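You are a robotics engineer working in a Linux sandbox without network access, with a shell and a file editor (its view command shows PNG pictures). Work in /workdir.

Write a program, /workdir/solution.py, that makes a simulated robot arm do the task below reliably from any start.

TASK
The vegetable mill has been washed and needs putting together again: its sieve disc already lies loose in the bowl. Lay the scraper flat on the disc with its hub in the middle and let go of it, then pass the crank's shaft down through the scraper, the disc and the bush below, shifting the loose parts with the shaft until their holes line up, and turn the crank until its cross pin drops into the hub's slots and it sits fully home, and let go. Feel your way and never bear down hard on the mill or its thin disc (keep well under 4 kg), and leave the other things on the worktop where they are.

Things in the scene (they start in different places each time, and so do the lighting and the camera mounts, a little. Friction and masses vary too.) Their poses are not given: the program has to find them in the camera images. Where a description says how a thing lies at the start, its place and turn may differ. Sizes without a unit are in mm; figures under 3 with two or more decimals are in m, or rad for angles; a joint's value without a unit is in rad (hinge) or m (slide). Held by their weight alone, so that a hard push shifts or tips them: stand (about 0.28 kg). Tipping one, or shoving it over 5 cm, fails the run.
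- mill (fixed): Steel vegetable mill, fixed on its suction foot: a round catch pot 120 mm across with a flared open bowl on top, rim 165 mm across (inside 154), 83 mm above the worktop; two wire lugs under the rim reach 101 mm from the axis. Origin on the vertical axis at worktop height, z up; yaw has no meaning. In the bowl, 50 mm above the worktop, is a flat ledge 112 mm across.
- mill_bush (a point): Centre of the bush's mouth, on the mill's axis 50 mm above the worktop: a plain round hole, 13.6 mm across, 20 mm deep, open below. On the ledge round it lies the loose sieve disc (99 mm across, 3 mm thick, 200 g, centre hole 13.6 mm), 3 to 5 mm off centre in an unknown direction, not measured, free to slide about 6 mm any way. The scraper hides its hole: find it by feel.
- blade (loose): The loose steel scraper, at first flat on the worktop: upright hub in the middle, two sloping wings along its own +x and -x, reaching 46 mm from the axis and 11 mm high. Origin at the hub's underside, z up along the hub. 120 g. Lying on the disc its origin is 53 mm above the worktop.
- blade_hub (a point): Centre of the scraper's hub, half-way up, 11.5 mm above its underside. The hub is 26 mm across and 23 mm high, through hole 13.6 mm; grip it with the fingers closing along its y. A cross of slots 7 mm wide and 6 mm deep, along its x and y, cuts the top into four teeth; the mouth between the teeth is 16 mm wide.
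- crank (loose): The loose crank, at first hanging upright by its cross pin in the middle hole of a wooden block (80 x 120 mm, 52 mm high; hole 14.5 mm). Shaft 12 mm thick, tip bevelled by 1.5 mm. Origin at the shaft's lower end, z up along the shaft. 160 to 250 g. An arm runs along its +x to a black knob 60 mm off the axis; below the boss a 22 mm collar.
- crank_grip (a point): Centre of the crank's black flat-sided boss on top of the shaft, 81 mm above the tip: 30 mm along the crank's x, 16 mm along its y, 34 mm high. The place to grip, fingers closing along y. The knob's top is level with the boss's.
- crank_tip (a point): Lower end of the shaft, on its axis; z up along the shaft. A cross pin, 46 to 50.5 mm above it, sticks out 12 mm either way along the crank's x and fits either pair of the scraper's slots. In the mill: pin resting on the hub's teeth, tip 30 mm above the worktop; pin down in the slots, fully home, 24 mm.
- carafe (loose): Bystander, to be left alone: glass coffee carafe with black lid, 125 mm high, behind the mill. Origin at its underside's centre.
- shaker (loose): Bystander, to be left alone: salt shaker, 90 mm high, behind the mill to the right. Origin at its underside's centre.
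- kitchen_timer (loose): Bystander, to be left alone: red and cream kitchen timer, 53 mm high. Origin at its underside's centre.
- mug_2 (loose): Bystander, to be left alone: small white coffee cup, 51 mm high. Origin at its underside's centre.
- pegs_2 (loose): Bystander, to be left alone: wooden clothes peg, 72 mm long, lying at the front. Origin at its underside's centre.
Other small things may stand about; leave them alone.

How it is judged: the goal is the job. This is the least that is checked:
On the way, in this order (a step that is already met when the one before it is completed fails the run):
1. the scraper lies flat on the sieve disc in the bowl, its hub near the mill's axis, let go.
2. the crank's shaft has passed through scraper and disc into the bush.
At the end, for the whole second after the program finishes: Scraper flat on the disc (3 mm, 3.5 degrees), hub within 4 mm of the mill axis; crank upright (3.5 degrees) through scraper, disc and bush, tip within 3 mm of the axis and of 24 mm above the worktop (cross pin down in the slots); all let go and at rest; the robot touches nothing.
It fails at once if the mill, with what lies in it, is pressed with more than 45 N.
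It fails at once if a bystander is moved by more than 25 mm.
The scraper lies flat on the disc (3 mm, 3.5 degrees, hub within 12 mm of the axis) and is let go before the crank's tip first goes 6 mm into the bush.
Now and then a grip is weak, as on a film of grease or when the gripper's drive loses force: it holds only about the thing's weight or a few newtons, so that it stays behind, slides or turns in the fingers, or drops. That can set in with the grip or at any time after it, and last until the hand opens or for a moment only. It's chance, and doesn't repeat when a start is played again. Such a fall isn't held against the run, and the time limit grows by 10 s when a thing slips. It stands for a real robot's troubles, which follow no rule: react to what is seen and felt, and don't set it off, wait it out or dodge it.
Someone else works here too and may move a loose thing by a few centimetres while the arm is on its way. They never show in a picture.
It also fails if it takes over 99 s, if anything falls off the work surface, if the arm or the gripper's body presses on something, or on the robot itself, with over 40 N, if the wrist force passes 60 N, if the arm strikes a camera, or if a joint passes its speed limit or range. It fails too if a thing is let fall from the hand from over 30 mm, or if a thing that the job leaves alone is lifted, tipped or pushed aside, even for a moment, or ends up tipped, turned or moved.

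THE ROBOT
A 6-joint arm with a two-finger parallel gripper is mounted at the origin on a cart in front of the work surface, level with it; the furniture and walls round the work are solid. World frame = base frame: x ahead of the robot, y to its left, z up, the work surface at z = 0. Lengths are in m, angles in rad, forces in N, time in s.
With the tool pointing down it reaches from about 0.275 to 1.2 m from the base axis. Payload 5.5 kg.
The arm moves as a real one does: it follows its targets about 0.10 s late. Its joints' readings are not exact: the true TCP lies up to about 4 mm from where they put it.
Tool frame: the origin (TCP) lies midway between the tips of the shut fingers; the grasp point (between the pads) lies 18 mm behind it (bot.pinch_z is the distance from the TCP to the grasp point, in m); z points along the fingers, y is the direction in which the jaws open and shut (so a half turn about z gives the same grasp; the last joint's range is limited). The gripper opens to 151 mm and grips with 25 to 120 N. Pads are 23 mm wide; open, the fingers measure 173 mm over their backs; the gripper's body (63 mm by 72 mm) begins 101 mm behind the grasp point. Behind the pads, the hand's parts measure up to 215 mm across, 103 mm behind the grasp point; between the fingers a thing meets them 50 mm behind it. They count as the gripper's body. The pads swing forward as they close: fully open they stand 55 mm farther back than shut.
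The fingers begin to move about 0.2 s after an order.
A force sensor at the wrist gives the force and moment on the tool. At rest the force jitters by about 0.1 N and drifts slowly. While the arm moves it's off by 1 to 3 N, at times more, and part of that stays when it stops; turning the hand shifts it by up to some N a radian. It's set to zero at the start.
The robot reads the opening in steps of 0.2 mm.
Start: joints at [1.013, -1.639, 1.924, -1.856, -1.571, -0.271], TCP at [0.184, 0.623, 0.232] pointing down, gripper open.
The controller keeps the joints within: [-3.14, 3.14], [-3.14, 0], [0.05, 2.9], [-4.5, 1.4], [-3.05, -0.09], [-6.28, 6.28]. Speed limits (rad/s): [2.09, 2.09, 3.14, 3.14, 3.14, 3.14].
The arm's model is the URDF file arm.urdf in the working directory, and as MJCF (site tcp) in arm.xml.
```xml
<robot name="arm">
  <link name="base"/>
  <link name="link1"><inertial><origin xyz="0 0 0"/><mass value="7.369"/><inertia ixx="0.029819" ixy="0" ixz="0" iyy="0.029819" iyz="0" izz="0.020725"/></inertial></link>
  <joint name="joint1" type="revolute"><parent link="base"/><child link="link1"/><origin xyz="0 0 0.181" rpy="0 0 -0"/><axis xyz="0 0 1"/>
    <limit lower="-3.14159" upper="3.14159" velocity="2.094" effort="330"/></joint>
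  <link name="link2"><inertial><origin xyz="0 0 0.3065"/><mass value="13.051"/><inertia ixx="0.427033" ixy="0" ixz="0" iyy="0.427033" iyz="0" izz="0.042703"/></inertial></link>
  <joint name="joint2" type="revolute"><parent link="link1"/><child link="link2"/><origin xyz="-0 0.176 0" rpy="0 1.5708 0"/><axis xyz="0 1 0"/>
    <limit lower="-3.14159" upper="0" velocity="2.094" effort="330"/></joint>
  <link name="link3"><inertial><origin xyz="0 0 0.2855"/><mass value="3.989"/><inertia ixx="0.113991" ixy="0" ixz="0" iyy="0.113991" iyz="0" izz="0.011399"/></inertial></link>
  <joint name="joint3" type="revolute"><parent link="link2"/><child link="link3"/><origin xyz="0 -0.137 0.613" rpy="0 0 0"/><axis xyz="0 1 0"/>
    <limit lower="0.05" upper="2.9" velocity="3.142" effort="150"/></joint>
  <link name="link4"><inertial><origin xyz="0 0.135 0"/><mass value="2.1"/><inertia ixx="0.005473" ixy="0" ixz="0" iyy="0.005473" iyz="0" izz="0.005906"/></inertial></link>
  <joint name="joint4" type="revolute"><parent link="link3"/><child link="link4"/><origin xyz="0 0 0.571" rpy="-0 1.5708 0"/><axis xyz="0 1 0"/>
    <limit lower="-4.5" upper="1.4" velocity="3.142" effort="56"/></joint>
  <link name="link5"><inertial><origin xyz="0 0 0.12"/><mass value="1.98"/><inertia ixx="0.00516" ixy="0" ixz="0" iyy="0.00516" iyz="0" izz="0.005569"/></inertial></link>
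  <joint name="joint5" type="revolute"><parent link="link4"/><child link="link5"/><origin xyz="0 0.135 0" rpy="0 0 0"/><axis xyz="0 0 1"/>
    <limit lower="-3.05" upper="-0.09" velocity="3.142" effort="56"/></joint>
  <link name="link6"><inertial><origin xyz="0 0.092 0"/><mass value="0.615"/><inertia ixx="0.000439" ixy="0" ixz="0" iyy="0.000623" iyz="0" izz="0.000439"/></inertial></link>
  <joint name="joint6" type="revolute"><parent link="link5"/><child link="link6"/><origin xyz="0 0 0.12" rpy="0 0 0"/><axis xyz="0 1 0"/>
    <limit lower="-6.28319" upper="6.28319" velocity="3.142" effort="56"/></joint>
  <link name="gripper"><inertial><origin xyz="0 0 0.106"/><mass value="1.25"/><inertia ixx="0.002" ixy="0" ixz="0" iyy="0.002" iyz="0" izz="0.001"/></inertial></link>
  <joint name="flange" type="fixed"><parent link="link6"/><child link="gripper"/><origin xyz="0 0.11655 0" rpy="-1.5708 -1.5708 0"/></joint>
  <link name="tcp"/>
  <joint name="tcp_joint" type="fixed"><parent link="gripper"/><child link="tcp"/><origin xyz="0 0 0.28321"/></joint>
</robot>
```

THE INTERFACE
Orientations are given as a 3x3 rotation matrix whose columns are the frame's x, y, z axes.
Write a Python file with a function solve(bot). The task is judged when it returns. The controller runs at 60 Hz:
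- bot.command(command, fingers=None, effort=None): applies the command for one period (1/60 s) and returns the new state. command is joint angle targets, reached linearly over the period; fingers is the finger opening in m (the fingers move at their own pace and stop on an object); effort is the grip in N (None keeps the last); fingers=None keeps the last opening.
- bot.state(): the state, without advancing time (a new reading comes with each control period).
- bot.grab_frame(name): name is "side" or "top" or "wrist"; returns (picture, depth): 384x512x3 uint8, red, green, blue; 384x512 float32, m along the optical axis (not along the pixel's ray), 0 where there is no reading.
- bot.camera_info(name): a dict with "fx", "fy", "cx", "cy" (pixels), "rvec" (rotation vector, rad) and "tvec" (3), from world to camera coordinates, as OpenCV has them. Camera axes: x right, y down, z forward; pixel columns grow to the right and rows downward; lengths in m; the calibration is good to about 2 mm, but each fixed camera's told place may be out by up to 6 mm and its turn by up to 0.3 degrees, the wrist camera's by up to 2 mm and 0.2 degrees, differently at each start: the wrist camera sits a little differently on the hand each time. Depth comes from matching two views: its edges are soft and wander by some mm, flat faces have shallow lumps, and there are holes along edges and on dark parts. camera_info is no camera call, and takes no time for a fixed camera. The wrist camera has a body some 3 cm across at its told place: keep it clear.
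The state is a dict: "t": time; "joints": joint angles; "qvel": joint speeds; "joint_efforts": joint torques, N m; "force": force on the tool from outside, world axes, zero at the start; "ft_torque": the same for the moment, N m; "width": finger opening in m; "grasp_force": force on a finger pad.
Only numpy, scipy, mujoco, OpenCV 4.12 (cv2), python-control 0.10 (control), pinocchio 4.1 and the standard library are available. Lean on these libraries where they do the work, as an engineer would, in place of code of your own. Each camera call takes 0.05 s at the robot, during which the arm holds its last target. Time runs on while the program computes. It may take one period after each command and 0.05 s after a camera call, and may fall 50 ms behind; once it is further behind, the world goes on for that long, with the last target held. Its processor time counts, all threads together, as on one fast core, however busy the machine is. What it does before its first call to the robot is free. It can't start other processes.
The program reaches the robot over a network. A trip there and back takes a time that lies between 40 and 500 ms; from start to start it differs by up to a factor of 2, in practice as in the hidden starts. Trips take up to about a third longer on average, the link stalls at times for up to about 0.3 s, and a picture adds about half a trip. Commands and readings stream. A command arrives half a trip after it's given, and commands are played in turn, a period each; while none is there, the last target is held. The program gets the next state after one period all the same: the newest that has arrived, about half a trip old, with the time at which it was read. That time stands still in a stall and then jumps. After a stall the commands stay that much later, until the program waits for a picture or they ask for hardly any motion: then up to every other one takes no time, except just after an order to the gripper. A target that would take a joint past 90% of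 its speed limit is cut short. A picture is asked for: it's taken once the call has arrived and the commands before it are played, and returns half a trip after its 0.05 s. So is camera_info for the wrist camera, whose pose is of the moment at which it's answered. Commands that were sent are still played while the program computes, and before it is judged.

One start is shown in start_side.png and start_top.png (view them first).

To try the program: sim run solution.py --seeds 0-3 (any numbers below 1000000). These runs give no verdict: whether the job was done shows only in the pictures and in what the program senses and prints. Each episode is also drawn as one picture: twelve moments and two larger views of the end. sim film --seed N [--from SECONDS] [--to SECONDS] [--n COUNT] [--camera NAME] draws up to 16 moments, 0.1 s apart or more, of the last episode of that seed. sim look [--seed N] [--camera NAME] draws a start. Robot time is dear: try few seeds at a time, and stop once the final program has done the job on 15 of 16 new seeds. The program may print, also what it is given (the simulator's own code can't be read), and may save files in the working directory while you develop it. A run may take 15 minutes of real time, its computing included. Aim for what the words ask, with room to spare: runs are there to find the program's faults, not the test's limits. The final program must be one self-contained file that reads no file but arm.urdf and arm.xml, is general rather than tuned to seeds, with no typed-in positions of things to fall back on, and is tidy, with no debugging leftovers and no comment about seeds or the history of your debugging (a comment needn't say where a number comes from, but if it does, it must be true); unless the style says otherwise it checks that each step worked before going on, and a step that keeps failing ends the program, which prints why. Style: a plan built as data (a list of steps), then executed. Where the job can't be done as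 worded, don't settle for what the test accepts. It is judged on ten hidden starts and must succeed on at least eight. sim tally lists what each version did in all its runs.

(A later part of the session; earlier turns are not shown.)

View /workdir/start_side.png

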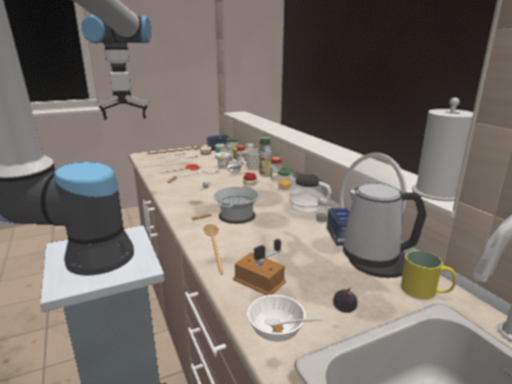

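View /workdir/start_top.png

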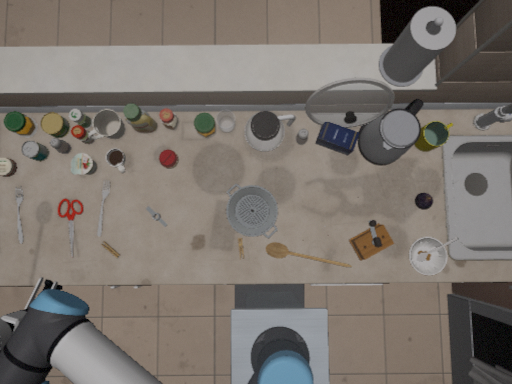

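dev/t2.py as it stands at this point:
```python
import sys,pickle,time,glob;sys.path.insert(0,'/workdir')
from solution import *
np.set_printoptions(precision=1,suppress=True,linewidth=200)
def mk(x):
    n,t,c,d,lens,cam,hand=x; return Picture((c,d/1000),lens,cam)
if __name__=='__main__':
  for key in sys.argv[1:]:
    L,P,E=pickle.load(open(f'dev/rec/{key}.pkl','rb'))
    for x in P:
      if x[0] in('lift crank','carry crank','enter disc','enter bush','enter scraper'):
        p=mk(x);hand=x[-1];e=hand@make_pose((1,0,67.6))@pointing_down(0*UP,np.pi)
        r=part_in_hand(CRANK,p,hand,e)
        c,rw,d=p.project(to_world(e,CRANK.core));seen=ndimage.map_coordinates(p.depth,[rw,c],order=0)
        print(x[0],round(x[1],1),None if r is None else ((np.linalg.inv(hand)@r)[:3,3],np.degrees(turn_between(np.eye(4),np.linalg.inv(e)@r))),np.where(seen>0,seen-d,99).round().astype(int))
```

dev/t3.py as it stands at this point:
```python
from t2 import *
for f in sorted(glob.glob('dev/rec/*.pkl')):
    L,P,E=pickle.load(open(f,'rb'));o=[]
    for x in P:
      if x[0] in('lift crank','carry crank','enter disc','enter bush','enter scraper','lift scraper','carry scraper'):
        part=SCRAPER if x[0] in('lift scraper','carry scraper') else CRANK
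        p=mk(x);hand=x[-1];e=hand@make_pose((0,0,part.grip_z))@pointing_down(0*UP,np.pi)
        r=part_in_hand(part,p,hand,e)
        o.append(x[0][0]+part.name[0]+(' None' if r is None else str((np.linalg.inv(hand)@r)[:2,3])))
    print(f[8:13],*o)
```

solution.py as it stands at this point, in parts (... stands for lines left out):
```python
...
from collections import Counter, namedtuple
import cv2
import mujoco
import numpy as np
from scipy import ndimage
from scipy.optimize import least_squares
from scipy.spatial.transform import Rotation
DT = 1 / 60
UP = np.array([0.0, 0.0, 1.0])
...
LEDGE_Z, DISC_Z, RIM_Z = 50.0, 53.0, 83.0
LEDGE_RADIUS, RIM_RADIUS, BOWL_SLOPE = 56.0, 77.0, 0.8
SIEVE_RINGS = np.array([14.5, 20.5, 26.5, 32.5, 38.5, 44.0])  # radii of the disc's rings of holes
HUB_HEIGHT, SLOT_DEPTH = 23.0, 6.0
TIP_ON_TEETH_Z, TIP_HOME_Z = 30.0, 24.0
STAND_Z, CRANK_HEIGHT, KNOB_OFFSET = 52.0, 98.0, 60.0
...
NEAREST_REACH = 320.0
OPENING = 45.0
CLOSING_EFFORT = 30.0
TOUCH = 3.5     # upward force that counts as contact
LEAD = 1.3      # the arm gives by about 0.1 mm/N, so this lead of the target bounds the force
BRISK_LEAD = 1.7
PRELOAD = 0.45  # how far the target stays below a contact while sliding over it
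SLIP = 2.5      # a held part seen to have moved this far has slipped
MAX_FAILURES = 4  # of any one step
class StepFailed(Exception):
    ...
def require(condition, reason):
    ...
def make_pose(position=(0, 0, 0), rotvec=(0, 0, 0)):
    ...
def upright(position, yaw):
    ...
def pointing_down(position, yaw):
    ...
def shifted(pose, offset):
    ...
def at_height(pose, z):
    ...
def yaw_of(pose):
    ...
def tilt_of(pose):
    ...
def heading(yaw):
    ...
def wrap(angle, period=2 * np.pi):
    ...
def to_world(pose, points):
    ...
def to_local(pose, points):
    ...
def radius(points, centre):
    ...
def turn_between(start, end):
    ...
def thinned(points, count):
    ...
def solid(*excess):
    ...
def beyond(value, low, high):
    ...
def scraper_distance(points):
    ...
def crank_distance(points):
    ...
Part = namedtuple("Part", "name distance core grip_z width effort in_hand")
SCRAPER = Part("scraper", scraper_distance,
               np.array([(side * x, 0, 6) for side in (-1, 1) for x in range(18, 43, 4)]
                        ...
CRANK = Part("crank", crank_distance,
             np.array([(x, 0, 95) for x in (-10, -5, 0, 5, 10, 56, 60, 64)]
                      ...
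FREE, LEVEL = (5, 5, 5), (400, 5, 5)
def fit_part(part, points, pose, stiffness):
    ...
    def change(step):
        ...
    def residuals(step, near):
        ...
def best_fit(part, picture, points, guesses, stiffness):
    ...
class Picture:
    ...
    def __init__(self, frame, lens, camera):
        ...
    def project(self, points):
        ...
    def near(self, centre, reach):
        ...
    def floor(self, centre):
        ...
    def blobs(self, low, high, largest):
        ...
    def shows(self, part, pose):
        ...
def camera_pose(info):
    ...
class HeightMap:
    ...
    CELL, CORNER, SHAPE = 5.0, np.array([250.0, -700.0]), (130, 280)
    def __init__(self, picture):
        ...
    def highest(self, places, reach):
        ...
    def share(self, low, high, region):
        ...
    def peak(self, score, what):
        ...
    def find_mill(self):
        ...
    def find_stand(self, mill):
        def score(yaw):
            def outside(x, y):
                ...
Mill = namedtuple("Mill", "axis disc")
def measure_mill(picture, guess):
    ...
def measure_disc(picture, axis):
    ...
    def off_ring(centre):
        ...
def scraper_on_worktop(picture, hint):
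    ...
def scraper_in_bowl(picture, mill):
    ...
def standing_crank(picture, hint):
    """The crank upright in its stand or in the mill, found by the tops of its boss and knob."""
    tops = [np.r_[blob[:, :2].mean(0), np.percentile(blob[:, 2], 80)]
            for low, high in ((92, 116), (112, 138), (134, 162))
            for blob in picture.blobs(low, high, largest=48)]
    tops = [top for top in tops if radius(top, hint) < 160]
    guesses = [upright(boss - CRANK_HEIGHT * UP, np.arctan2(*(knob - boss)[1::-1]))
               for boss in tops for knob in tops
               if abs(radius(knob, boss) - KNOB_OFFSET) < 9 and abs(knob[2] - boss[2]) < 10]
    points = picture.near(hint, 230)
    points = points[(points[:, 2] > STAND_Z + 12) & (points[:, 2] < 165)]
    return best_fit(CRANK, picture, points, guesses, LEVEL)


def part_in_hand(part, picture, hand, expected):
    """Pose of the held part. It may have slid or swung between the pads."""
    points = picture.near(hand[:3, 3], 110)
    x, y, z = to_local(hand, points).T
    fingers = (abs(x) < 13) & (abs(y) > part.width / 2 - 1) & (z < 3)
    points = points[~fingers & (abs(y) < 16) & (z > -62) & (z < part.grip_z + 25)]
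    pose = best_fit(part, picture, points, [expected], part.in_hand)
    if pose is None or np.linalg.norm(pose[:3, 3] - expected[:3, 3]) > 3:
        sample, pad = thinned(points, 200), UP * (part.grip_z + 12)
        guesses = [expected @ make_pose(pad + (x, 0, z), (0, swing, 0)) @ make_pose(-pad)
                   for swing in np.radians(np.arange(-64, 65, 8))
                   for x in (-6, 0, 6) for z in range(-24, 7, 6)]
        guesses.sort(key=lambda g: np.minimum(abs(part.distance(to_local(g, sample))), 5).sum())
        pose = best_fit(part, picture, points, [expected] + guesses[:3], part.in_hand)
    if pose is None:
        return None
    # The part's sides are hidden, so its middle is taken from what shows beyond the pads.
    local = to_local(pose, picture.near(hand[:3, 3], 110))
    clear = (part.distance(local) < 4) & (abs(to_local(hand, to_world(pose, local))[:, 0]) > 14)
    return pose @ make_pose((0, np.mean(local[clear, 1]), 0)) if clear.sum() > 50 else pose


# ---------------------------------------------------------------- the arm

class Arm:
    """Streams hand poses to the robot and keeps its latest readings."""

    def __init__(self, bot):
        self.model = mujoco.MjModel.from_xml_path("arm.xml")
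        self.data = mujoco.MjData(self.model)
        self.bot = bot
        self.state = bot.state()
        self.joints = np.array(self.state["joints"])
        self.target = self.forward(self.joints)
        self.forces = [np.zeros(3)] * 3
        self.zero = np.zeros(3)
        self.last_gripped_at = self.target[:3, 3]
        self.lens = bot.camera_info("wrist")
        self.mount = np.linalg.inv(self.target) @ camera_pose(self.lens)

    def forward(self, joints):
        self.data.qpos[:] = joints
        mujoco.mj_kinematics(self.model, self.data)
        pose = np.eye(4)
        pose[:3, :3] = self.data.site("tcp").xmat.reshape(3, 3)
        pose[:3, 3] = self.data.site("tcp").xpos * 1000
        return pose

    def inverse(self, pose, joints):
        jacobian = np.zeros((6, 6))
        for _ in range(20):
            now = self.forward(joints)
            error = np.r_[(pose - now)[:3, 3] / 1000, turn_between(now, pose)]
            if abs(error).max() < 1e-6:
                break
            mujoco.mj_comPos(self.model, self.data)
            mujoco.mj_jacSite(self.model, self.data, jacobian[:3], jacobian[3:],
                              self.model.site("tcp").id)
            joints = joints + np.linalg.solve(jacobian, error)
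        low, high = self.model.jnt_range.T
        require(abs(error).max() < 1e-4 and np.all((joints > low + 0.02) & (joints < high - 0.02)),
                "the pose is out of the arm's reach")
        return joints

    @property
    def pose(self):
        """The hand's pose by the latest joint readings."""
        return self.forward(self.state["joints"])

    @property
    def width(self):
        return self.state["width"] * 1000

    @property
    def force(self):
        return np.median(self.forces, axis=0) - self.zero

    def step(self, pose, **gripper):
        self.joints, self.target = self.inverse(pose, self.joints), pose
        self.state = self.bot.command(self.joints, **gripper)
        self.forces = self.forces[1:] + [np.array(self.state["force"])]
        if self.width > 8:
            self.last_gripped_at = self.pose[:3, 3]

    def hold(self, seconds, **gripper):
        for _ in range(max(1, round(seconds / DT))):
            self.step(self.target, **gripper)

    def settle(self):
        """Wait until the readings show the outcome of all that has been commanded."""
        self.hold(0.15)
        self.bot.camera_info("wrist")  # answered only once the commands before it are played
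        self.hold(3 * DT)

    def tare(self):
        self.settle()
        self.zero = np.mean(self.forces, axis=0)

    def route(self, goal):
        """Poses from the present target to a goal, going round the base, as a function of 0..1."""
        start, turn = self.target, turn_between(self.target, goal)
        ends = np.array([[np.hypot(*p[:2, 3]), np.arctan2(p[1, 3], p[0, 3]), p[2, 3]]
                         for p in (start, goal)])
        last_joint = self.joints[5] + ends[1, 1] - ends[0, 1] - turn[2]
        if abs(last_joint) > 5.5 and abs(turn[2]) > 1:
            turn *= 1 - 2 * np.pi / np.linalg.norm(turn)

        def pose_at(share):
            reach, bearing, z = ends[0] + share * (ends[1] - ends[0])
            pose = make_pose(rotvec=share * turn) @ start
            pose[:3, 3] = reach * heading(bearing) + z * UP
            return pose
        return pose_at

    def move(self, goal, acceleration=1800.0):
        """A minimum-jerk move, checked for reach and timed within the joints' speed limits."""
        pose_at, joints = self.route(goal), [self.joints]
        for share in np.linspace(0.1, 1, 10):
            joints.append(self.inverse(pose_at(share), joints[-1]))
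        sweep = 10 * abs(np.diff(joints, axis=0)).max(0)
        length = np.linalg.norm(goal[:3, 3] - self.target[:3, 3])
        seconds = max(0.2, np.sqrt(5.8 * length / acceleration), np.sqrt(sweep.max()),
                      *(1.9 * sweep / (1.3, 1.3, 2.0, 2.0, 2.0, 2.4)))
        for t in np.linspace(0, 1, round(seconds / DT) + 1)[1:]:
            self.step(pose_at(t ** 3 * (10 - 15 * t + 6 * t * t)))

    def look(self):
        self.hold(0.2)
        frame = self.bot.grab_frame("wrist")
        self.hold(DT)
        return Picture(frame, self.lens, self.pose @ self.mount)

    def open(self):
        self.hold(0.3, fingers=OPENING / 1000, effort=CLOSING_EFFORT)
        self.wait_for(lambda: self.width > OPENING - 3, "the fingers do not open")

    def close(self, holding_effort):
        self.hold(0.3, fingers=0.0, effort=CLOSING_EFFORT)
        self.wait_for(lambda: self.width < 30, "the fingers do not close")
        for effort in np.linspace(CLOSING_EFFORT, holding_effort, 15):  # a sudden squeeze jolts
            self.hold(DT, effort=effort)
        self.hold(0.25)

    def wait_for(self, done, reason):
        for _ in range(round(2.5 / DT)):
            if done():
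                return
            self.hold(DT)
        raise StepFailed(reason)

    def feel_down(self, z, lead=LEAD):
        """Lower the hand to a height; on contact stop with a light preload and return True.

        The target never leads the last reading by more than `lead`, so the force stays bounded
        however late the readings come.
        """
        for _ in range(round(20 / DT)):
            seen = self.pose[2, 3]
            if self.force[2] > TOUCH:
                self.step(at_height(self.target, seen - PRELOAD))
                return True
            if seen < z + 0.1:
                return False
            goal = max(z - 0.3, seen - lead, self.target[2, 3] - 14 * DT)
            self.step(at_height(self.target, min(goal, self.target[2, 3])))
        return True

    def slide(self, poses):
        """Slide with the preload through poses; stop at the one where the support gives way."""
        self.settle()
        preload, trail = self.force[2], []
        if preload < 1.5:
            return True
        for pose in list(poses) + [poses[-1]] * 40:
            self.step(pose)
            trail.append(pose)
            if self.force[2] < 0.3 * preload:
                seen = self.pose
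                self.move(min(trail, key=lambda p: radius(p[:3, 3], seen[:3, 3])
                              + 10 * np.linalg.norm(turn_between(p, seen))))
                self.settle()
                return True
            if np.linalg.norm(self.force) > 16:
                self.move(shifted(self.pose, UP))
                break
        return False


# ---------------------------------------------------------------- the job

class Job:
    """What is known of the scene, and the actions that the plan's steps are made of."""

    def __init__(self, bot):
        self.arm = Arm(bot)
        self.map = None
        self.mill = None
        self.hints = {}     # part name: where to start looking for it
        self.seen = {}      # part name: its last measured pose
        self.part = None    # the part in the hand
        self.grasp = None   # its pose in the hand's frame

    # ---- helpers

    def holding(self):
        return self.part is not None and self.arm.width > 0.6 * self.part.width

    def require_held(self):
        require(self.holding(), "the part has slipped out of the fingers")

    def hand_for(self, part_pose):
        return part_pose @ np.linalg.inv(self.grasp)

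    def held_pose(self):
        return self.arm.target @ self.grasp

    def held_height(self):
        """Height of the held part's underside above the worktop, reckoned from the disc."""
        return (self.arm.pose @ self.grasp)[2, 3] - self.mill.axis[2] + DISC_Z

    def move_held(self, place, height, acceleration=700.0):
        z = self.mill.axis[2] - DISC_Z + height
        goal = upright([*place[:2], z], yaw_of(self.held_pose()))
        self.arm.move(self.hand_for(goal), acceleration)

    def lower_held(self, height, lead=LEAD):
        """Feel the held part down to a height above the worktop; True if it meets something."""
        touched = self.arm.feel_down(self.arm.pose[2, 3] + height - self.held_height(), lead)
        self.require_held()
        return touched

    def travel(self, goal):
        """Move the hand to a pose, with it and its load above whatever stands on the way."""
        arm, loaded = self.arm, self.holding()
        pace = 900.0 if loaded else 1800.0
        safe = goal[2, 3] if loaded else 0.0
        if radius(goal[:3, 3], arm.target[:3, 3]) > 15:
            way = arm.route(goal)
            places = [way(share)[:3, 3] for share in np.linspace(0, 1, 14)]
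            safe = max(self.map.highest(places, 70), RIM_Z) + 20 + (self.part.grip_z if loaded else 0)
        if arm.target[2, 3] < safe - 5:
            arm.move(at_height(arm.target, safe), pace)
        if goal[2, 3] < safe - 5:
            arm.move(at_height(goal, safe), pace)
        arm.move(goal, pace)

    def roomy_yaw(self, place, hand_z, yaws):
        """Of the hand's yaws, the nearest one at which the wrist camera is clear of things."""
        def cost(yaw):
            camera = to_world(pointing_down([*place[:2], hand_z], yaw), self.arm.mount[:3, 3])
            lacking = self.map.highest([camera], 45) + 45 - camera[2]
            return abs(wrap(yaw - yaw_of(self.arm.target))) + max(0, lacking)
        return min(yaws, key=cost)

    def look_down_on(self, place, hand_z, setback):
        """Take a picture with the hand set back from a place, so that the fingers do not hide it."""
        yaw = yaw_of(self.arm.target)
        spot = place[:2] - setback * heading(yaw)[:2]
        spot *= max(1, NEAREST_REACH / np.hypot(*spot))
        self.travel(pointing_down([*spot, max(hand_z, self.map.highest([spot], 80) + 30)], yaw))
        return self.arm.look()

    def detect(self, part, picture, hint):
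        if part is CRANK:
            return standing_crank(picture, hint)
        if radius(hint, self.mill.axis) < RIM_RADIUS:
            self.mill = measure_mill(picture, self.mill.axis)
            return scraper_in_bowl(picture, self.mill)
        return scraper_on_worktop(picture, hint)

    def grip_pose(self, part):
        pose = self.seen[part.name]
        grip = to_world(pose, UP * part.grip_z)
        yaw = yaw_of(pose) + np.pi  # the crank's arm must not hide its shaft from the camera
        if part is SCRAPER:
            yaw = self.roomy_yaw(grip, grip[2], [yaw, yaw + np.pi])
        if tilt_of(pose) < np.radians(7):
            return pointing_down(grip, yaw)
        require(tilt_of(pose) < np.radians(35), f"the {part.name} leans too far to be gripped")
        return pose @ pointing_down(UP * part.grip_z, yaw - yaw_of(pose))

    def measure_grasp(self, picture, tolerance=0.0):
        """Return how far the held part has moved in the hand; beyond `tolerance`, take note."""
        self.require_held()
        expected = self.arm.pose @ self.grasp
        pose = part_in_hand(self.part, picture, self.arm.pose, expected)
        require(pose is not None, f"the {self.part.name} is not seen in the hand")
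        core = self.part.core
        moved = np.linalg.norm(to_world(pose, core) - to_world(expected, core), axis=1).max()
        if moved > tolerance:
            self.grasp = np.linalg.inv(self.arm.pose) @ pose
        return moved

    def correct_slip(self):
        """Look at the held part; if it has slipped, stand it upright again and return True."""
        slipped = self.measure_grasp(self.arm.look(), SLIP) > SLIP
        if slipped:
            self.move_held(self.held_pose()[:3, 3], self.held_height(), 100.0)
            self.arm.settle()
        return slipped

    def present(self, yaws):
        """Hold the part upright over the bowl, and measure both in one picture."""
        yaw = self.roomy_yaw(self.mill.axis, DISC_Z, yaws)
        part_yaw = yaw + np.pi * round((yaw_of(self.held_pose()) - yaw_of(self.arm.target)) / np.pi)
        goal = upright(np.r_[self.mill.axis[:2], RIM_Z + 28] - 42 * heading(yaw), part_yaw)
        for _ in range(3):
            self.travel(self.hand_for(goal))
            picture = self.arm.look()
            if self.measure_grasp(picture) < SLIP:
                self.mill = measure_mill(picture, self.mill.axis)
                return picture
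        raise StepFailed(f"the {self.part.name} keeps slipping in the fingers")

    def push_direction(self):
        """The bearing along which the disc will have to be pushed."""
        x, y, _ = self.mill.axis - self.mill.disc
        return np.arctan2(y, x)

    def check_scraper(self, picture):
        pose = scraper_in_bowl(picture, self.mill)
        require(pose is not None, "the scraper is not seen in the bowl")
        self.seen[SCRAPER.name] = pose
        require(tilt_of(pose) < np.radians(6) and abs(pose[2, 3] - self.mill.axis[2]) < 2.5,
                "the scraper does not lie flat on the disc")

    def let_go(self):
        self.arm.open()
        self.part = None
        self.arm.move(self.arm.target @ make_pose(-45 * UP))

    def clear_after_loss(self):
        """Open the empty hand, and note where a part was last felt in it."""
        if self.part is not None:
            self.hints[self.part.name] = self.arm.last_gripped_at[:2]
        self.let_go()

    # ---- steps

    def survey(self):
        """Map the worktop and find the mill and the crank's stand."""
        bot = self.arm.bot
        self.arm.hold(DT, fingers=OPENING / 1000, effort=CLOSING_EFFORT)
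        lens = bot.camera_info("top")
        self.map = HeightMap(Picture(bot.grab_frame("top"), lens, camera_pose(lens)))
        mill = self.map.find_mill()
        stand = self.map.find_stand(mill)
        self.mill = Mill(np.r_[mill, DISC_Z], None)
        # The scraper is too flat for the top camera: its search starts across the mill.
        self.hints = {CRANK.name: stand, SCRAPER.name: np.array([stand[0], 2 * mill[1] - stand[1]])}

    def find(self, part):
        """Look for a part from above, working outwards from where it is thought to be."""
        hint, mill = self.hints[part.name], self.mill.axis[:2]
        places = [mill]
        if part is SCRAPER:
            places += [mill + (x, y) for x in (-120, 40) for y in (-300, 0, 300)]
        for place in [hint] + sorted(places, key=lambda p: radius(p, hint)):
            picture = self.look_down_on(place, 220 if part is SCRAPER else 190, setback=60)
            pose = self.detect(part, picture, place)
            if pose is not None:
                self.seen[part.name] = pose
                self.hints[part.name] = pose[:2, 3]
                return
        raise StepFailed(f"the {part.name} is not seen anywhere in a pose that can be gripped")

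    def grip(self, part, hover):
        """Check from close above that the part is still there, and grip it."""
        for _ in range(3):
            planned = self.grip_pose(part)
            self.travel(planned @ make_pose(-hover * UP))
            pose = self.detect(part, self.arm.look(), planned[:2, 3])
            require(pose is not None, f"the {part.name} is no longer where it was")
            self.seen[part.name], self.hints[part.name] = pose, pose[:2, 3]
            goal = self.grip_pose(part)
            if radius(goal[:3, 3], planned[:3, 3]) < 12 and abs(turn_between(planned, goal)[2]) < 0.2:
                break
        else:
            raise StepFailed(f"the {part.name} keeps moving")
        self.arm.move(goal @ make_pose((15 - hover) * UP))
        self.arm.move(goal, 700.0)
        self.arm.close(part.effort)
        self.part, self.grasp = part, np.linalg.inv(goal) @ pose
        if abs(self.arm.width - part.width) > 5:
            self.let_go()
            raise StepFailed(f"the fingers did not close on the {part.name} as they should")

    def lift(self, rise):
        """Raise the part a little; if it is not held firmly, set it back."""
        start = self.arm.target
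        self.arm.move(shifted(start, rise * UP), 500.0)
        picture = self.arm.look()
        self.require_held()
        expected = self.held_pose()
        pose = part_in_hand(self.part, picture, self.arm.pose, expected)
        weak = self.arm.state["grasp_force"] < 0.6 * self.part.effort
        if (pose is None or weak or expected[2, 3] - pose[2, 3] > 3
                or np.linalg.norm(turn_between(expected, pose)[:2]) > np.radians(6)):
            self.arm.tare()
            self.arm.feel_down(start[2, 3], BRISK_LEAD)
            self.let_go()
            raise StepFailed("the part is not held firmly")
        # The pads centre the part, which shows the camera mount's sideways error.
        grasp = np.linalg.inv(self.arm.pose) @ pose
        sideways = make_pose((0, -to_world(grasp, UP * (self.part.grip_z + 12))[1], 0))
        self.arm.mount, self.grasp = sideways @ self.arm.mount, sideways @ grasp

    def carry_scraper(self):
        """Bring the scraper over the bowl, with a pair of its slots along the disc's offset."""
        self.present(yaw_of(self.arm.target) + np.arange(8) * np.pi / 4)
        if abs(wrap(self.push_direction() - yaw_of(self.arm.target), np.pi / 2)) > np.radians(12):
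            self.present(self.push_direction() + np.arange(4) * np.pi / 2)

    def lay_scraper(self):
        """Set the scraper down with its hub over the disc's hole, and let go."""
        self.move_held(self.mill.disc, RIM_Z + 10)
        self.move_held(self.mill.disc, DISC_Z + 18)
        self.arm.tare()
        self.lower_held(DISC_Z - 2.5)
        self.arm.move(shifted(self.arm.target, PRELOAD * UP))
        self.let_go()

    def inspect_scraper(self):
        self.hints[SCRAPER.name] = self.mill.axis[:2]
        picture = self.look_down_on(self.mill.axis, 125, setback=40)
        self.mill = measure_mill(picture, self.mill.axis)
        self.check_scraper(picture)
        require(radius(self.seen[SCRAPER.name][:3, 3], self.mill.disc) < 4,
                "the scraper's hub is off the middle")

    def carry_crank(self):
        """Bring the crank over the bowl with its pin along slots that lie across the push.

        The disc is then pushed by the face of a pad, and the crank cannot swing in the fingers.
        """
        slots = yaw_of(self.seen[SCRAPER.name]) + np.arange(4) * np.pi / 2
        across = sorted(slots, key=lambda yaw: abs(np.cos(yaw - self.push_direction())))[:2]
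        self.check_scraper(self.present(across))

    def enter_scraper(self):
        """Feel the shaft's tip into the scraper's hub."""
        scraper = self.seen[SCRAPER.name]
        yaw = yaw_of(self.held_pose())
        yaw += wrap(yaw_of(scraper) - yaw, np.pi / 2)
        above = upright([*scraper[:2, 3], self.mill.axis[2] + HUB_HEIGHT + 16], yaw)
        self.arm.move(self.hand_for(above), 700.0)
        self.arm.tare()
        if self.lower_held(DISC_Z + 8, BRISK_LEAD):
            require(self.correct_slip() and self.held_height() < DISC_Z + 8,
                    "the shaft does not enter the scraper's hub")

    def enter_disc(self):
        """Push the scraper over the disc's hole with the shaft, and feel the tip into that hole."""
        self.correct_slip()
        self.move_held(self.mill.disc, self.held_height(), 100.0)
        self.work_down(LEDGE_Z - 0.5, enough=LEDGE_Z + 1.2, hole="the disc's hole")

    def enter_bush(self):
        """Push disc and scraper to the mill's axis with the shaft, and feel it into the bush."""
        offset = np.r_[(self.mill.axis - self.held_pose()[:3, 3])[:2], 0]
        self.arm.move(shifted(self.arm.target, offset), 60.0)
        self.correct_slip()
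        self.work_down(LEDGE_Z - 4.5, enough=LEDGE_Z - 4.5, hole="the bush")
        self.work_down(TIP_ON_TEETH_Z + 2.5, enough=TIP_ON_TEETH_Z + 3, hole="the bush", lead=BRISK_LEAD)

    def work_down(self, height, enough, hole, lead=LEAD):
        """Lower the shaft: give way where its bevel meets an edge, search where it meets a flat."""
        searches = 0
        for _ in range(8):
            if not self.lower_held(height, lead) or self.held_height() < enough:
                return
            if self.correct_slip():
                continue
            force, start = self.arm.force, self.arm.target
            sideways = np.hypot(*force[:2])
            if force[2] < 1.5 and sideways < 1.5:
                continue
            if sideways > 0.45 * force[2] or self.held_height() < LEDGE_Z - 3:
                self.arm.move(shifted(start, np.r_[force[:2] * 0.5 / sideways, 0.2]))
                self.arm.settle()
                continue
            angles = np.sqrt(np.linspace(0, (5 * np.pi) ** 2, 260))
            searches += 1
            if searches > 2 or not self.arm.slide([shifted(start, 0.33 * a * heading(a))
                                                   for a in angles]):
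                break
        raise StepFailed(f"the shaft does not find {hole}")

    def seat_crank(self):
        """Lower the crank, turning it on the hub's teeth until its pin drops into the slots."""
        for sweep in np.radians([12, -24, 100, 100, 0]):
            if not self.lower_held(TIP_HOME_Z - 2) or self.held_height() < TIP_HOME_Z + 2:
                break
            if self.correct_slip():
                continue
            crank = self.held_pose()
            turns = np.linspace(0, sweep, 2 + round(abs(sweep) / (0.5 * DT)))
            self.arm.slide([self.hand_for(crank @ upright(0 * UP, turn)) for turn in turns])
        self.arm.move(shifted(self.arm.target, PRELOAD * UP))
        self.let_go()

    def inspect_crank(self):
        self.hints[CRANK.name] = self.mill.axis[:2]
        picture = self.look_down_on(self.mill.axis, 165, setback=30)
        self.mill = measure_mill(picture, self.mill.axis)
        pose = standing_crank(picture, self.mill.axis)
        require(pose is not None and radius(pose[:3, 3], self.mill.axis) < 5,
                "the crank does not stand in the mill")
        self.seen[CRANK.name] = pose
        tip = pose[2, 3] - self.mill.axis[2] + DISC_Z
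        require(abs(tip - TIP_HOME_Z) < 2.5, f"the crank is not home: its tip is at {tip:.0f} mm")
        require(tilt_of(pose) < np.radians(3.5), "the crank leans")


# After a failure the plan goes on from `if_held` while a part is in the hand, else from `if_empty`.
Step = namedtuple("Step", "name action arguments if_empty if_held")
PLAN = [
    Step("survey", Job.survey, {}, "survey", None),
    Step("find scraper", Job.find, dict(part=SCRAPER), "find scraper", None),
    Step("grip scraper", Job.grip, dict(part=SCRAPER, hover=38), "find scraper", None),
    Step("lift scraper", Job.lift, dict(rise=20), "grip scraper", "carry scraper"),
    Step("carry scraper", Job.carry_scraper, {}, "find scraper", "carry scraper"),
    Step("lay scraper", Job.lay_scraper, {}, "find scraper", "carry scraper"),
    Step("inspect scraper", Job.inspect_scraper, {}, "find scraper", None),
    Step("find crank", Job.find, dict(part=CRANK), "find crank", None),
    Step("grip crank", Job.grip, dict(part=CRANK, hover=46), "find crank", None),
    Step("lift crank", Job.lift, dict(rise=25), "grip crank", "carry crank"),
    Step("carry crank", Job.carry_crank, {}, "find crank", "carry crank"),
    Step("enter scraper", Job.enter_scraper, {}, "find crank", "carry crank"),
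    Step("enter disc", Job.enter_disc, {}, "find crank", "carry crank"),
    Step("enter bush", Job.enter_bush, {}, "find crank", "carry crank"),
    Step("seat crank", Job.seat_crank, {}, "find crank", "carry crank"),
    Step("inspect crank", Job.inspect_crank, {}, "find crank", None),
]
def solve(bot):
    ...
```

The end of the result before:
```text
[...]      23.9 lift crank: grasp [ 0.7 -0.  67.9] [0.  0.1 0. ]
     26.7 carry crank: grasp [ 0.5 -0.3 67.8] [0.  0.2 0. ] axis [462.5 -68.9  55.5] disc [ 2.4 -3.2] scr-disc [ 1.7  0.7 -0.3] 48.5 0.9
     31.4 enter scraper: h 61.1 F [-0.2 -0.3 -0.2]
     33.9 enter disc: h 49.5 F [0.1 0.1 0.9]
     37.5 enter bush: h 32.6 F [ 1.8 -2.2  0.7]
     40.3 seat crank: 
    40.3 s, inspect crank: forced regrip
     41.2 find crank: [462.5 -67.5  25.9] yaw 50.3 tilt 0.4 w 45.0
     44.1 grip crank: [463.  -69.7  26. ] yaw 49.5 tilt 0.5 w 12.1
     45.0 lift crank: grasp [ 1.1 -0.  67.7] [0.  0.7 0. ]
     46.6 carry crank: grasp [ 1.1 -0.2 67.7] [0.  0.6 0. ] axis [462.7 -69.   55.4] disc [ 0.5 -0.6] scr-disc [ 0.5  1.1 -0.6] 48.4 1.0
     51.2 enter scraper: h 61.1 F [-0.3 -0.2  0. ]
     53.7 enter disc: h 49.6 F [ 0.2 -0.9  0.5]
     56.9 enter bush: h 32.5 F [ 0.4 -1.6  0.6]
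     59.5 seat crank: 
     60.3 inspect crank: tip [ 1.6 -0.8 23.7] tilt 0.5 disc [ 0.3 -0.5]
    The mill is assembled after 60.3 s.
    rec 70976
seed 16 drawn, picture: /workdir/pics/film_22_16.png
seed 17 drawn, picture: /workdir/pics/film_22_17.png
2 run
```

```bash
cd /workdir; python3 - <<'E'
s=open('solution.py').read()
def rep(a,b,n=1):
    global s
    assert s.count(a)==n,a
    s=s.replace(a,b)
rep('''    return best_fit(CRANK, picture, points, guesses, LEVEL)
''','''    pose = best_fit(CRANK, picture, points, guesses, LEVEL)
    if pose is None:
        return None
    # Seen from above its sides hardly show, so its centre line is taken from the two tops.
    local = to_local(pose, points)
    x, y, _ = local[(crank_distance(local) < 5) & (local[:, 2] > CRANK_HEIGHT - 4)].T
    slope, offset = np.polyfit(x, y, 1) if len(x) > 30 and np.ptp(x) > 50 else (0, 0)
    return pose @ upright((0, offset, 0), np.arctan(slope))
''')
rep("radius(pose[:3, 3], self.mill.axis) < 5,","radius(pose[:3, 3], self.mill.axis) < 7,")
open('solution.py','w').write(s)
E
cat > dev/t4.py <<'E'
from t2 import *
for f in sorted(glob.glob('dev/rec/*.pkl')):
    L,P,E=pickle.load(open(f,'rb'));o=[]
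    for x in P:
      if x[0] in('find crank','grip crank','inspect crank'):
        p=mk(x);hand=x[-1];r=standing_crank(p,hand[:2,3])
        if r is None: o.append(x[0][0]+' None');continue
        if x[0][0]=='i':
            m=measure_mill(p,r[:3,3]);o.append(f'i {r[:3,3]-m.axis+53*UP} tilt {np.degrees(tilt_of(r)):.1f}')
        else: o.append(f'{x[0][0]} {r[:2,3]} {np.degrees(yaw_of(r)):.1f}')
    print(f[8:13],*o)
E
python3 dev/t4.py; awk 'length>100{print FILENAME":"FNR": "length}' solution.py; sed -n '/^class Job/,$p' solution.py
```

```text
09795 f [373.1 287.1] 54.7 g [372.  287.9] 55.3 i [ 3.4 -1.3 23.8] tilt 0.7
251.0 f [414.3 337.3] 7.0 g [415.8 337.4] 7.4 i [ 1.7 -1.6 24.1] tilt 0.6
25480 f [ 443.4 -357.2] -20.7 g [ 442.3 -358.6] -20.3 i [-0.   3.  23.6] tilt 0.3
26548 f [ 495.6 -287. ] 42.0 g [ 497.3 -287.7] 43.7
39581 f [ 570.7 -180.3] 10.9 g [ 573.  -177.8] 11.0 i [ 0.7 -0.3 23.5] tilt 0.5
43766 f [ 554. -369.] 62.8 g [ 553.8 -365.7] 63.2 f [ 539.9 -106.9] 25.6 g [ 540.  -107.9] 25.6 i [-0.8  2.3 23.7] tilt 0.7
49124 f [334.5 379.3] 43.6 g [334.1 380.1] 44.1 i [ 0.1  0.5 23.6] tilt 0.6
49193 f [554.7 240.5] 16.1 g [554.5 239.6] 17.1 i [ 0.9  0.4 23.4] tilt 0.7
56137
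64359 f [ 455.3 -212.3] 11.8 g [ 457.1 -211.2] 11.6 i [ 3.   1.6 23.8] tilt 0.4
66116 f [ 387.9 -329.6] 36.2 g [ 388.1 -329. ] 36.3 g [ 385.8 -325.3] 34.3 i [-0.4  2.  24. ] tilt 0.5
70976 f [ 449.8 -332.9] -24.9 g [ 449.  -332.8] -26.3 f [461.6 -66.7] 47.0 g [461.2 -68.2] 48.6 i [ 0.2  0.3 23.7] tilt 0.5
75910 f [429.6 231.3] 39.4 g [430.6 233.4] 38.0 g [431.3 232.2] 38.2 i [ 0.2 -0.1 23.4] tilt 0.9
79710 f [ 492.5 -287.8] 38.9 g [ 492.6 -285.9] 38.4 f None f None f None f None f None f None f None f None
83340 f [ 400.4 -203.1] 75.5 g [ 403.8 -199.1] 77.2 i [ 1.4  0.2 23.3] tilt 1.0
solution.py:632: 102
solution.py:648: 101
solution.py:768: 102
solution.py:856: 105
class Job:
    """What is known of the scene, and the actions that the plan's steps are made of."""

    def __init__(self, bot):
        self.arm = Arm(bot)
        self.map = None
        self.mill = None
        self.hints = {}     # part name: where to start looking for it
        self.seen = {}      # part name: its last measured pose
        self.part = None    # the part in the hand
        self.grasp = None   # its pose in the hand's frame

    # ---- helpers

    def holding(self):
        return self.part is not None and self.arm.width > 0.6 * self.part.width

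    def require_held(self):
        require(self.holding(), "the part has slipped out of the fingers")

    def hand_for(self, part_pose):
        return part_pose @ np.linalg.inv(self.grasp)

    def held_pose(self):
        return self.arm.target @ self.grasp

    def held_height(self):
        """Height of the held part's underside above the worktop, reckoned from the disc."""
        return (self.arm.pose @ self.grasp)[2, 3] - self.mill.axis[2] + DISC_Z

    def move_held(self, place, height, acceleration=700.0):
        z = self.mill.axis[2] - DISC_Z + height
        goal = upright([*place[:2], z], yaw_of(self.held_pose()))
        self.arm.move(self.hand_for(goal), acceleration)

    def lower_held(self, height, lead=LEAD):
        """Feel the held part down to a height above the worktop; True if it meets something."""
        touched = self.arm.feel_down(self.arm.pose[2, 3] + height - self.held_height(), lead)
        self.require_held()
        return touched

    def travel(self, goal):
        """Move the hand to a pose, with it and its load above whatever stands on the way."""
        arm, loaded = self.arm, self.holding()
        pace = 900.0 if loaded else 1800.0
        safe = goal[2, 3] if loaded else 0.0
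        if radius(goal[:3, 3], arm.target[:3, 3]) > 15:
            way = arm.route(goal)
            places = [way(share)[:3, 3] for share in np.linspace(0, 1, 14)]
            safe = max(self.map.highest(places, 70), RIM_Z) + 20 + (self.part.grip_z if loaded else 0)
        if arm.target[2, 3] < safe - 5:
            arm.move(at_height(arm.target, safe), pace)
        if goal[2, 3] < safe - 5:
            arm.move(at_height(goal, safe), pace)
        arm.move(goal, pace)

    def roomy_yaw(self, place, hand_z, yaws):
        """Of the hand's yaws, the nearest one at which the wrist camera is clear of things."""
        def cost(yaw):
            camera = to_world(pointing_down([*place[:2], hand_z], yaw), self.arm.mount[:3, 3])
            lacking = self.map.highest([camera], 45) + 45 - camera[2]
            return abs(wrap(yaw - yaw_of(self.arm.target))) + max(0, lacking)
        return min(yaws, key=cost)

    def look_down_on(self, place, hand_z, setback):
        """Take a picture with the hand set back from a place, so that the fingers do not hide it."""
        yaw = yaw_of(self.arm.target)
        spot = place[:2] - setback * heading(yaw)[:2]
        spot *= max(1, NEAREST_REACH / np.hypot(*spot))
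        self.travel(pointing_down([*spot, max(hand_z, self.map.highest([spot], 80) + 30)], yaw))
        return self.arm.look()

    def detect(self, part, picture, hint):
        if part is CRANK:
            return standing_crank(picture, hint)
        if radius(hint, self.mill.axis) < RIM_RADIUS:
            self.mill = measure_mill(picture, self.mill.axis)
            return scraper_in_bowl(picture, self.mill)
        return scraper_on_worktop(picture, hint)

    def grip_pose(self, part):
        pose = self.seen[part.name]
        grip = to_world(pose, UP * part.grip_z)
        yaw = yaw_of(pose) + np.pi  # the crank's arm must not hide its shaft from the camera
        if part is SCRAPER:
            yaw = self.roomy_yaw(grip, grip[2], [yaw, yaw + np.pi])
        if tilt_of(pose) < np.radians(7):
            return pointing_down(grip, yaw)
        require(tilt_of(pose) < np.radians(35), f"the {part.name} leans too far to be gripped")
        return pose @ pointing_down(UP * part.grip_z, yaw - yaw_of(pose))

    def measure_grasp(self, picture, tolerance=0.0):
        """Return how far the held part has moved in the hand; beyond `tolerance`, take note."""
        self.require_held()
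        expected = self.arm.pose @ self.grasp
        pose = part_in_hand(self.part, picture, self.arm.pose, expected)
        require(pose is not None, f"the {self.part.name} is not seen in the hand")
        core = self.part.core
        moved = np.linalg.norm(to_world(pose, core) - to_world(expected, core), axis=1).max()
        if moved > tolerance:
            self.grasp = np.linalg.inv(self.arm.pose) @ pose
        return moved

    def correct_slip(self):
        """Look at the held part; if it has slipped, stand it upright again and return True."""
        slipped = self.measure_grasp(self.arm.look(), SLIP) > SLIP
        if slipped:
            self.move_held(self.held_pose()[:3, 3], self.held_height(), 100.0)
            self.arm.settle()
        return slipped

    def present(self, yaws):
        """Hold the part upright over the bowl, and measure both in one picture."""
        yaw = self.roomy_yaw(self.mill.axis, DISC_Z, yaws)
        part_yaw = yaw + np.pi * round((yaw_of(self.held_pose()) - yaw_of(self.arm.target)) / np.pi)
        goal = upright(np.r_[self.mill.axis[:2], RIM_Z + 28] - 42 * heading(yaw), part_yaw)
        for _ in range(3):
            self.travel(self.hand_for(goal))
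            picture = self.arm.look()
            if self.measure_grasp(picture) < SLIP:
                self.mill = measure_mill(picture, self.mill.axis)
                return picture
        raise StepFailed(f"the {self.part.name} keeps slipping in the fingers")

    def push_direction(self):
        """The bearing along which the disc will have to be pushed."""
        x, y, _ = self.mill.axis - self.mill.disc
        return np.arctan2(y, x)

    def check_scraper(self, picture):
        pose = scraper_in_bowl(picture, self.mill)
        require(pose is not None, "the scraper is not seen in the bowl")
        self.seen[SCRAPER.name] = pose
        require(tilt_of(pose) < np.radians(6) and abs(pose[2, 3] - self.mill.axis[2]) < 2.5,
                "the scraper does not lie flat on the disc")

    def let_go(self):
        self.arm.open()
        self.part = None
        self.arm.move(self.arm.target @ make_pose(-45 * UP))

    def clear_after_loss(self):
        """Open the empty hand, and note where a part was last felt in it."""
        if self.part is not None:
            self.hints[self.part.name] = self.arm.last_gripped_at[:2]
        self.let_go()

    # ---- steps

    def survey(self):
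        """Map the worktop and find the mill and the crank's stand."""
        bot = self.arm.bot
        self.arm.hold(DT, fingers=OPENING / 1000, effort=CLOSING_EFFORT)
        lens = bot.camera_info("top")
        self.map = HeightMap(Picture(bot.grab_frame("top"), lens, camera_pose(lens)))
        mill = self.map.find_mill()
        stand = self.map.find_stand(mill)
        self.mill = Mill(np.r_[mill, DISC_Z], None)
        # The scraper is too flat for the top camera: its search starts across the mill.
        self.hints = {CRANK.name: stand, SCRAPER.name: np.array([stand[0], 2 * mill[1] - stand[1]])}

    def find(self, part):
        """Look for a part from above, working outwards from where it is thought to be."""
        hint, mill = self.hints[part.name], self.mill.axis[:2]
        places = [mill]
        if part is SCRAPER:
            places += [mill + (x, y) for x in (-120, 40) for y in (-300, 0, 300)]
        for place in [hint] + sorted(places, key=lambda p: radius(p, hint)):
            picture = self.look_down_on(place, 220 if part is SCRAPER else 190, setback=60)
            pose = self.detect(part, picture, place)
            if pose is not None:
                self.seen[part.name] = pose
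                self.hints[part.name] = pose[:2, 3]
                return
        raise StepFailed(f"the {part.name} is not seen anywhere in a pose that can be gripped")

    def grip(self, part, hover):
        """Check from close above that the part is still there, and grip it."""
        for _ in range(3):
            planned = self.grip_pose(part)
            self.travel(planned @ make_pose(-hover * UP))
            pose = self.detect(part, self.arm.look(), planned[:2, 3])
            require(pose is not None, f"the {part.name} is no longer where it was")
            self.seen[part.name], self.hints[part.name] = pose, pose[:2, 3]
            goal = self.grip_pose(part)
            if radius(goal[:3, 3], planned[:3, 3]) < 12 and abs(turn_between(planned, goal)[2]) < 0.2:
                break
        else:
            raise StepFailed(f"the {part.name} keeps moving")
        self.arm.move(goal @ make_pose((15 - hover) * UP))
        self.arm.move(goal, 700.0)
        self.arm.close(part.effort)
        self.part, self.grasp = part, np.linalg.inv(goal) @ pose
        if abs(self.arm.width - part.width) > 5:
            self.let_go()
            raise StepFailed(f"the fingers did not close on the {part.name} as they should")

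    def lift(self, rise):
        """Raise the part a little; if it is not held firmly, set it back."""
        start = self.arm.target
        self.arm.move(shifted(start, rise * UP), 500.0)
        picture = self.arm.look()
        self.require_held()
        expected = self.held_pose()
        pose = part_in_hand(self.part, picture, self.arm.pose, expected)
        weak = self.arm.state["grasp_force"] < 0.6 * self.part.effort
        if (pose is None or weak or expected[2, 3] - pose[2, 3] > 3
                or np.linalg.norm(turn_between(expected, pose)[:2]) > np.radians(6)):
            self.arm.tare()
            self.arm.feel_down(start[2, 3], BRISK_LEAD)
            self.let_go()
            raise StepFailed("the part is not held firmly")
        # The pads centre the part, which shows the camera mount's sideways error.
        grasp = np.linalg.inv(self.arm.pose) @ pose
        sideways = make_pose((0, -to_world(grasp, UP * (self.part.grip_z + 12))[1], 0))
        self.arm.mount, self.grasp = sideways @ self.arm.mount, sideways @ grasp

    def carry_scraper(self):
        """Bring the scraper over the bowl, with a pair of its slots along the disc's offset."""
        self.present(yaw_of(self.arm.target) + np.arange(8) * np.pi / 4)
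        if abs(wrap(self.push_direction() - yaw_of(self.arm.target), np.pi / 2)) > np.radians(12):
            self.present(self.push_direction() + np.arange(4) * np.pi / 2)

    def lay_scraper(self):
        """Set the scraper down with its hub over the disc's hole, and let go."""
        self.move_held(self.mill.disc, RIM_Z + 10)
        self.move_held(self.mill.disc, DISC_Z + 18)
        self.arm.tare()
        self.lower_held(DISC_Z - 2.5)
        self.arm.move(shifted(self.arm.target, PRELOAD * UP))
        self.let_go()

    def inspect_scraper(self):
        self.hints[SCRAPER.name] = self.mill.axis[:2]
        picture = self.look_down_on(self.mill.axis, 125, setback=40)
        self.mill = measure_mill(picture, self.mill.axis)
        self.check_scraper(picture)
        require(radius(self.seen[SCRAPER.name][:3, 3], self.mill.disc) < 4,
                "the scraper's hub is off the middle")

    def carry_crank(self):
        """Bring the crank over the bowl with its pin along slots that lie across the push.

        The disc is then pushed by the face of a pad, and the crank cannot swing in the fingers.
        """
        slots = yaw_of(self.seen[SCRAPER.name]) + np.arange(4) * np.pi / 2
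        across = sorted(slots, key=lambda yaw: abs(np.cos(yaw - self.push_direction())))[:2]
        self.check_scraper(self.present(across))

    def enter_scraper(self):
        """Feel the shaft's tip into the scraper's hub."""
        scraper = self.seen[SCRAPER.name]
        yaw = yaw_of(self.held_pose())
        yaw += wrap(yaw_of(scraper) - yaw, np.pi / 2)
        above = upright([*scraper[:2, 3], self.mill.axis[2] + HUB_HEIGHT + 16], yaw)
        self.arm.move(self.hand_for(above), 700.0)
        self.arm.tare()
        if self.lower_held(DISC_Z + 8, BRISK_LEAD):
            require(self.correct_slip() and self.held_height() < DISC_Z + 8,
                    "the shaft does not enter the scraper's hub")

    def enter_disc(self):
        """Push the scraper over the disc's hole with the shaft, and feel the tip into that hole."""
        self.correct_slip()
        self.move_held(self.mill.disc, self.held_height(), 100.0)
        self.work_down(LEDGE_Z - 0.5, enough=LEDGE_Z + 1.2, hole="the disc's hole")

    def enter_bush(self):
        """Push disc and scraper to the mill's axis with the shaft, and feel it into the bush."""
        offset = np.r_[(self.mill.axis - self.held_pose()[:3, 3])[:2], 0]
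        self.arm.move(shifted(self.arm.target, offset), 60.0)
        self.correct_slip()
        self.work_down(LEDGE_Z - 4.5, enough=LEDGE_Z - 4.5, hole="the bush")
        self.work_down(TIP_ON_TEETH_Z + 2.5, enough=TIP_ON_TEETH_Z + 3, hole="the bush", lead=BRISK_LEAD)

    def work_down(self, height, enough, hole, lead=LEAD):
        """Lower the shaft: give way where its bevel meets an edge, search where it meets a flat."""
        searches = 0
        for _ in range(8):
            if not self.lower_held(height, lead) or self.held_height() < enough:
                return
            if self.correct_slip():
                continue
            force, start = self.arm.force, self.arm.target
            sideways = np.hypot(*force[:2])
            if force[2] < 1.5 and sideways < 1.5:
                continue
            if sideways > 0.45 * force[2] or self.held_height() < LEDGE_Z - 3:
                self.arm.move(shifted(start, np.r_[force[:2] * 0.5 / sideways, 0.2]))
                self.arm.settle()
                continue
            angles = np.sqrt(np.linspace(0, (5 * np.pi) ** 2, 260))
            searches += 1
            if searches > 2 or not self.arm.slide([shifted(start, 0.33 * a * heading(a))
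                                                   for a in angles]):
                break
        raise StepFailed(f"the shaft does not find {hole}")

    def seat_crank(self):
        """Lower the crank, turning it on the hub's teeth until its pin drops into the slots."""
        for sweep in np.radians([12, -24, 100, 100, 0]):
            if not self.lower_held(TIP_HOME_Z - 2) or self.held_height() < TIP_HOME_Z + 2:
                break
            if self.correct_slip():
                continue
            crank = self.held_pose()
            turns = np.linspace(0, sweep, 2 + round(abs(sweep) / (0.5 * DT)))
            self.arm.slide([self.hand_for(crank @ upright(0 * UP, turn)) for turn in turns])
        self.arm.move(shifted(self.arm.target, PRELOAD * UP))
        self.let_go()

    def inspect_crank(self):
        self.hints[CRANK.name] = self.mill.axis[:2]
        picture = self.look_down_on(self.mill.axis, 165, setback=30)
        self.mill = measure_mill(picture, self.mill.axis)
        pose = standing_crank(picture, self.mill.axis)
        require(pose is not None and radius(pose[:3, 3], self.mill.axis) < 7,
                "the crank does not stand in the mill")
        self.seen[CRANK.name] = pose
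        tip = pose[2, 3] - self.mill.axis[2] + DISC_Z
        require(abs(tip - TIP_HOME_Z) < 2.5, f"the crank is not home: its tip is at {tip:.0f} mm")
        require(tilt_of(pose) < np.radians(3.5), "the crank leans")


# After a failure the plan goes on from `if_held` while a part is in the hand, else from `if_empty`.
Step = namedtuple("Step", "name action arguments if_empty if_held")
PLAN = [
    Step("survey", Job.survey, {}, "survey", None),
    Step("find scraper", Job.find, dict(part=SCRAPER), "find scraper", None),
    Step("grip scraper", Job.grip, dict(part=SCRAPER, hover=38), "find scraper", None),
    Step("lift scraper", Job.lift, dict(rise=20), "grip scraper", "carry scraper"),
    Step("carry scraper", Job.carry_scraper, {}, "find scraper", "carry scraper"),
    Step("lay scraper", Job.lay_scraper, {}, "find scraper", "carry scraper"),
    Step("inspect scraper", Job.inspect_scraper, {}, "find scraper", None),
    Step("find crank", Job.find, dict(part=CRANK), "find crank", None),
    Step("grip crank", Job.grip, dict(part=CRANK, hover=46), "find crank", None),
    Step("lift crank", Job.lift, dict(rise=25), "grip crank", "carry crank"),
    Step("carry crank", Job.carry_crank, {}, "find crank", "carry crank"),
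    Step("enter scraper", Job.enter_scraper, {}, "find crank", "carry crank"),
    Step("enter disc", Job.enter_disc, {}, "find crank", "carry crank"),
    Step("enter bush", Job.enter_bush, {}, "find crank", "carry crank"),
    Step("seat crank", Job.seat_crank, {}, "find crank", "carry crank"),
    Step("inspect crank", Job.inspect_crank, {}, "find crank", None),
]


def solve(bot):
    job, failures = Job(bot), Counter()
    names = [step.name for step in PLAN]
    index = 0
    while index < len(PLAN):
        step = PLAN[index]
        try:
            if job.part is not None and step.if_held is None:
                job.clear_after_loss()
            step.action(job, **step.arguments)
            index += 1
        except StepFailed as failure:
            print(f"{job.arm.state['t']:.1f} s, {step.name}: {failure}")
            failures[step.name] += 1
            if failures[step.name] >= MAX_FAILURES:
                print(f"Giving up: '{step.name}' keeps failing.")
                return
            index = names.index(step.if_held if job.holding() else step.if_empty)
    print(f"The mill is assembled after {job.arm.state['t']:.1f} s.")
```

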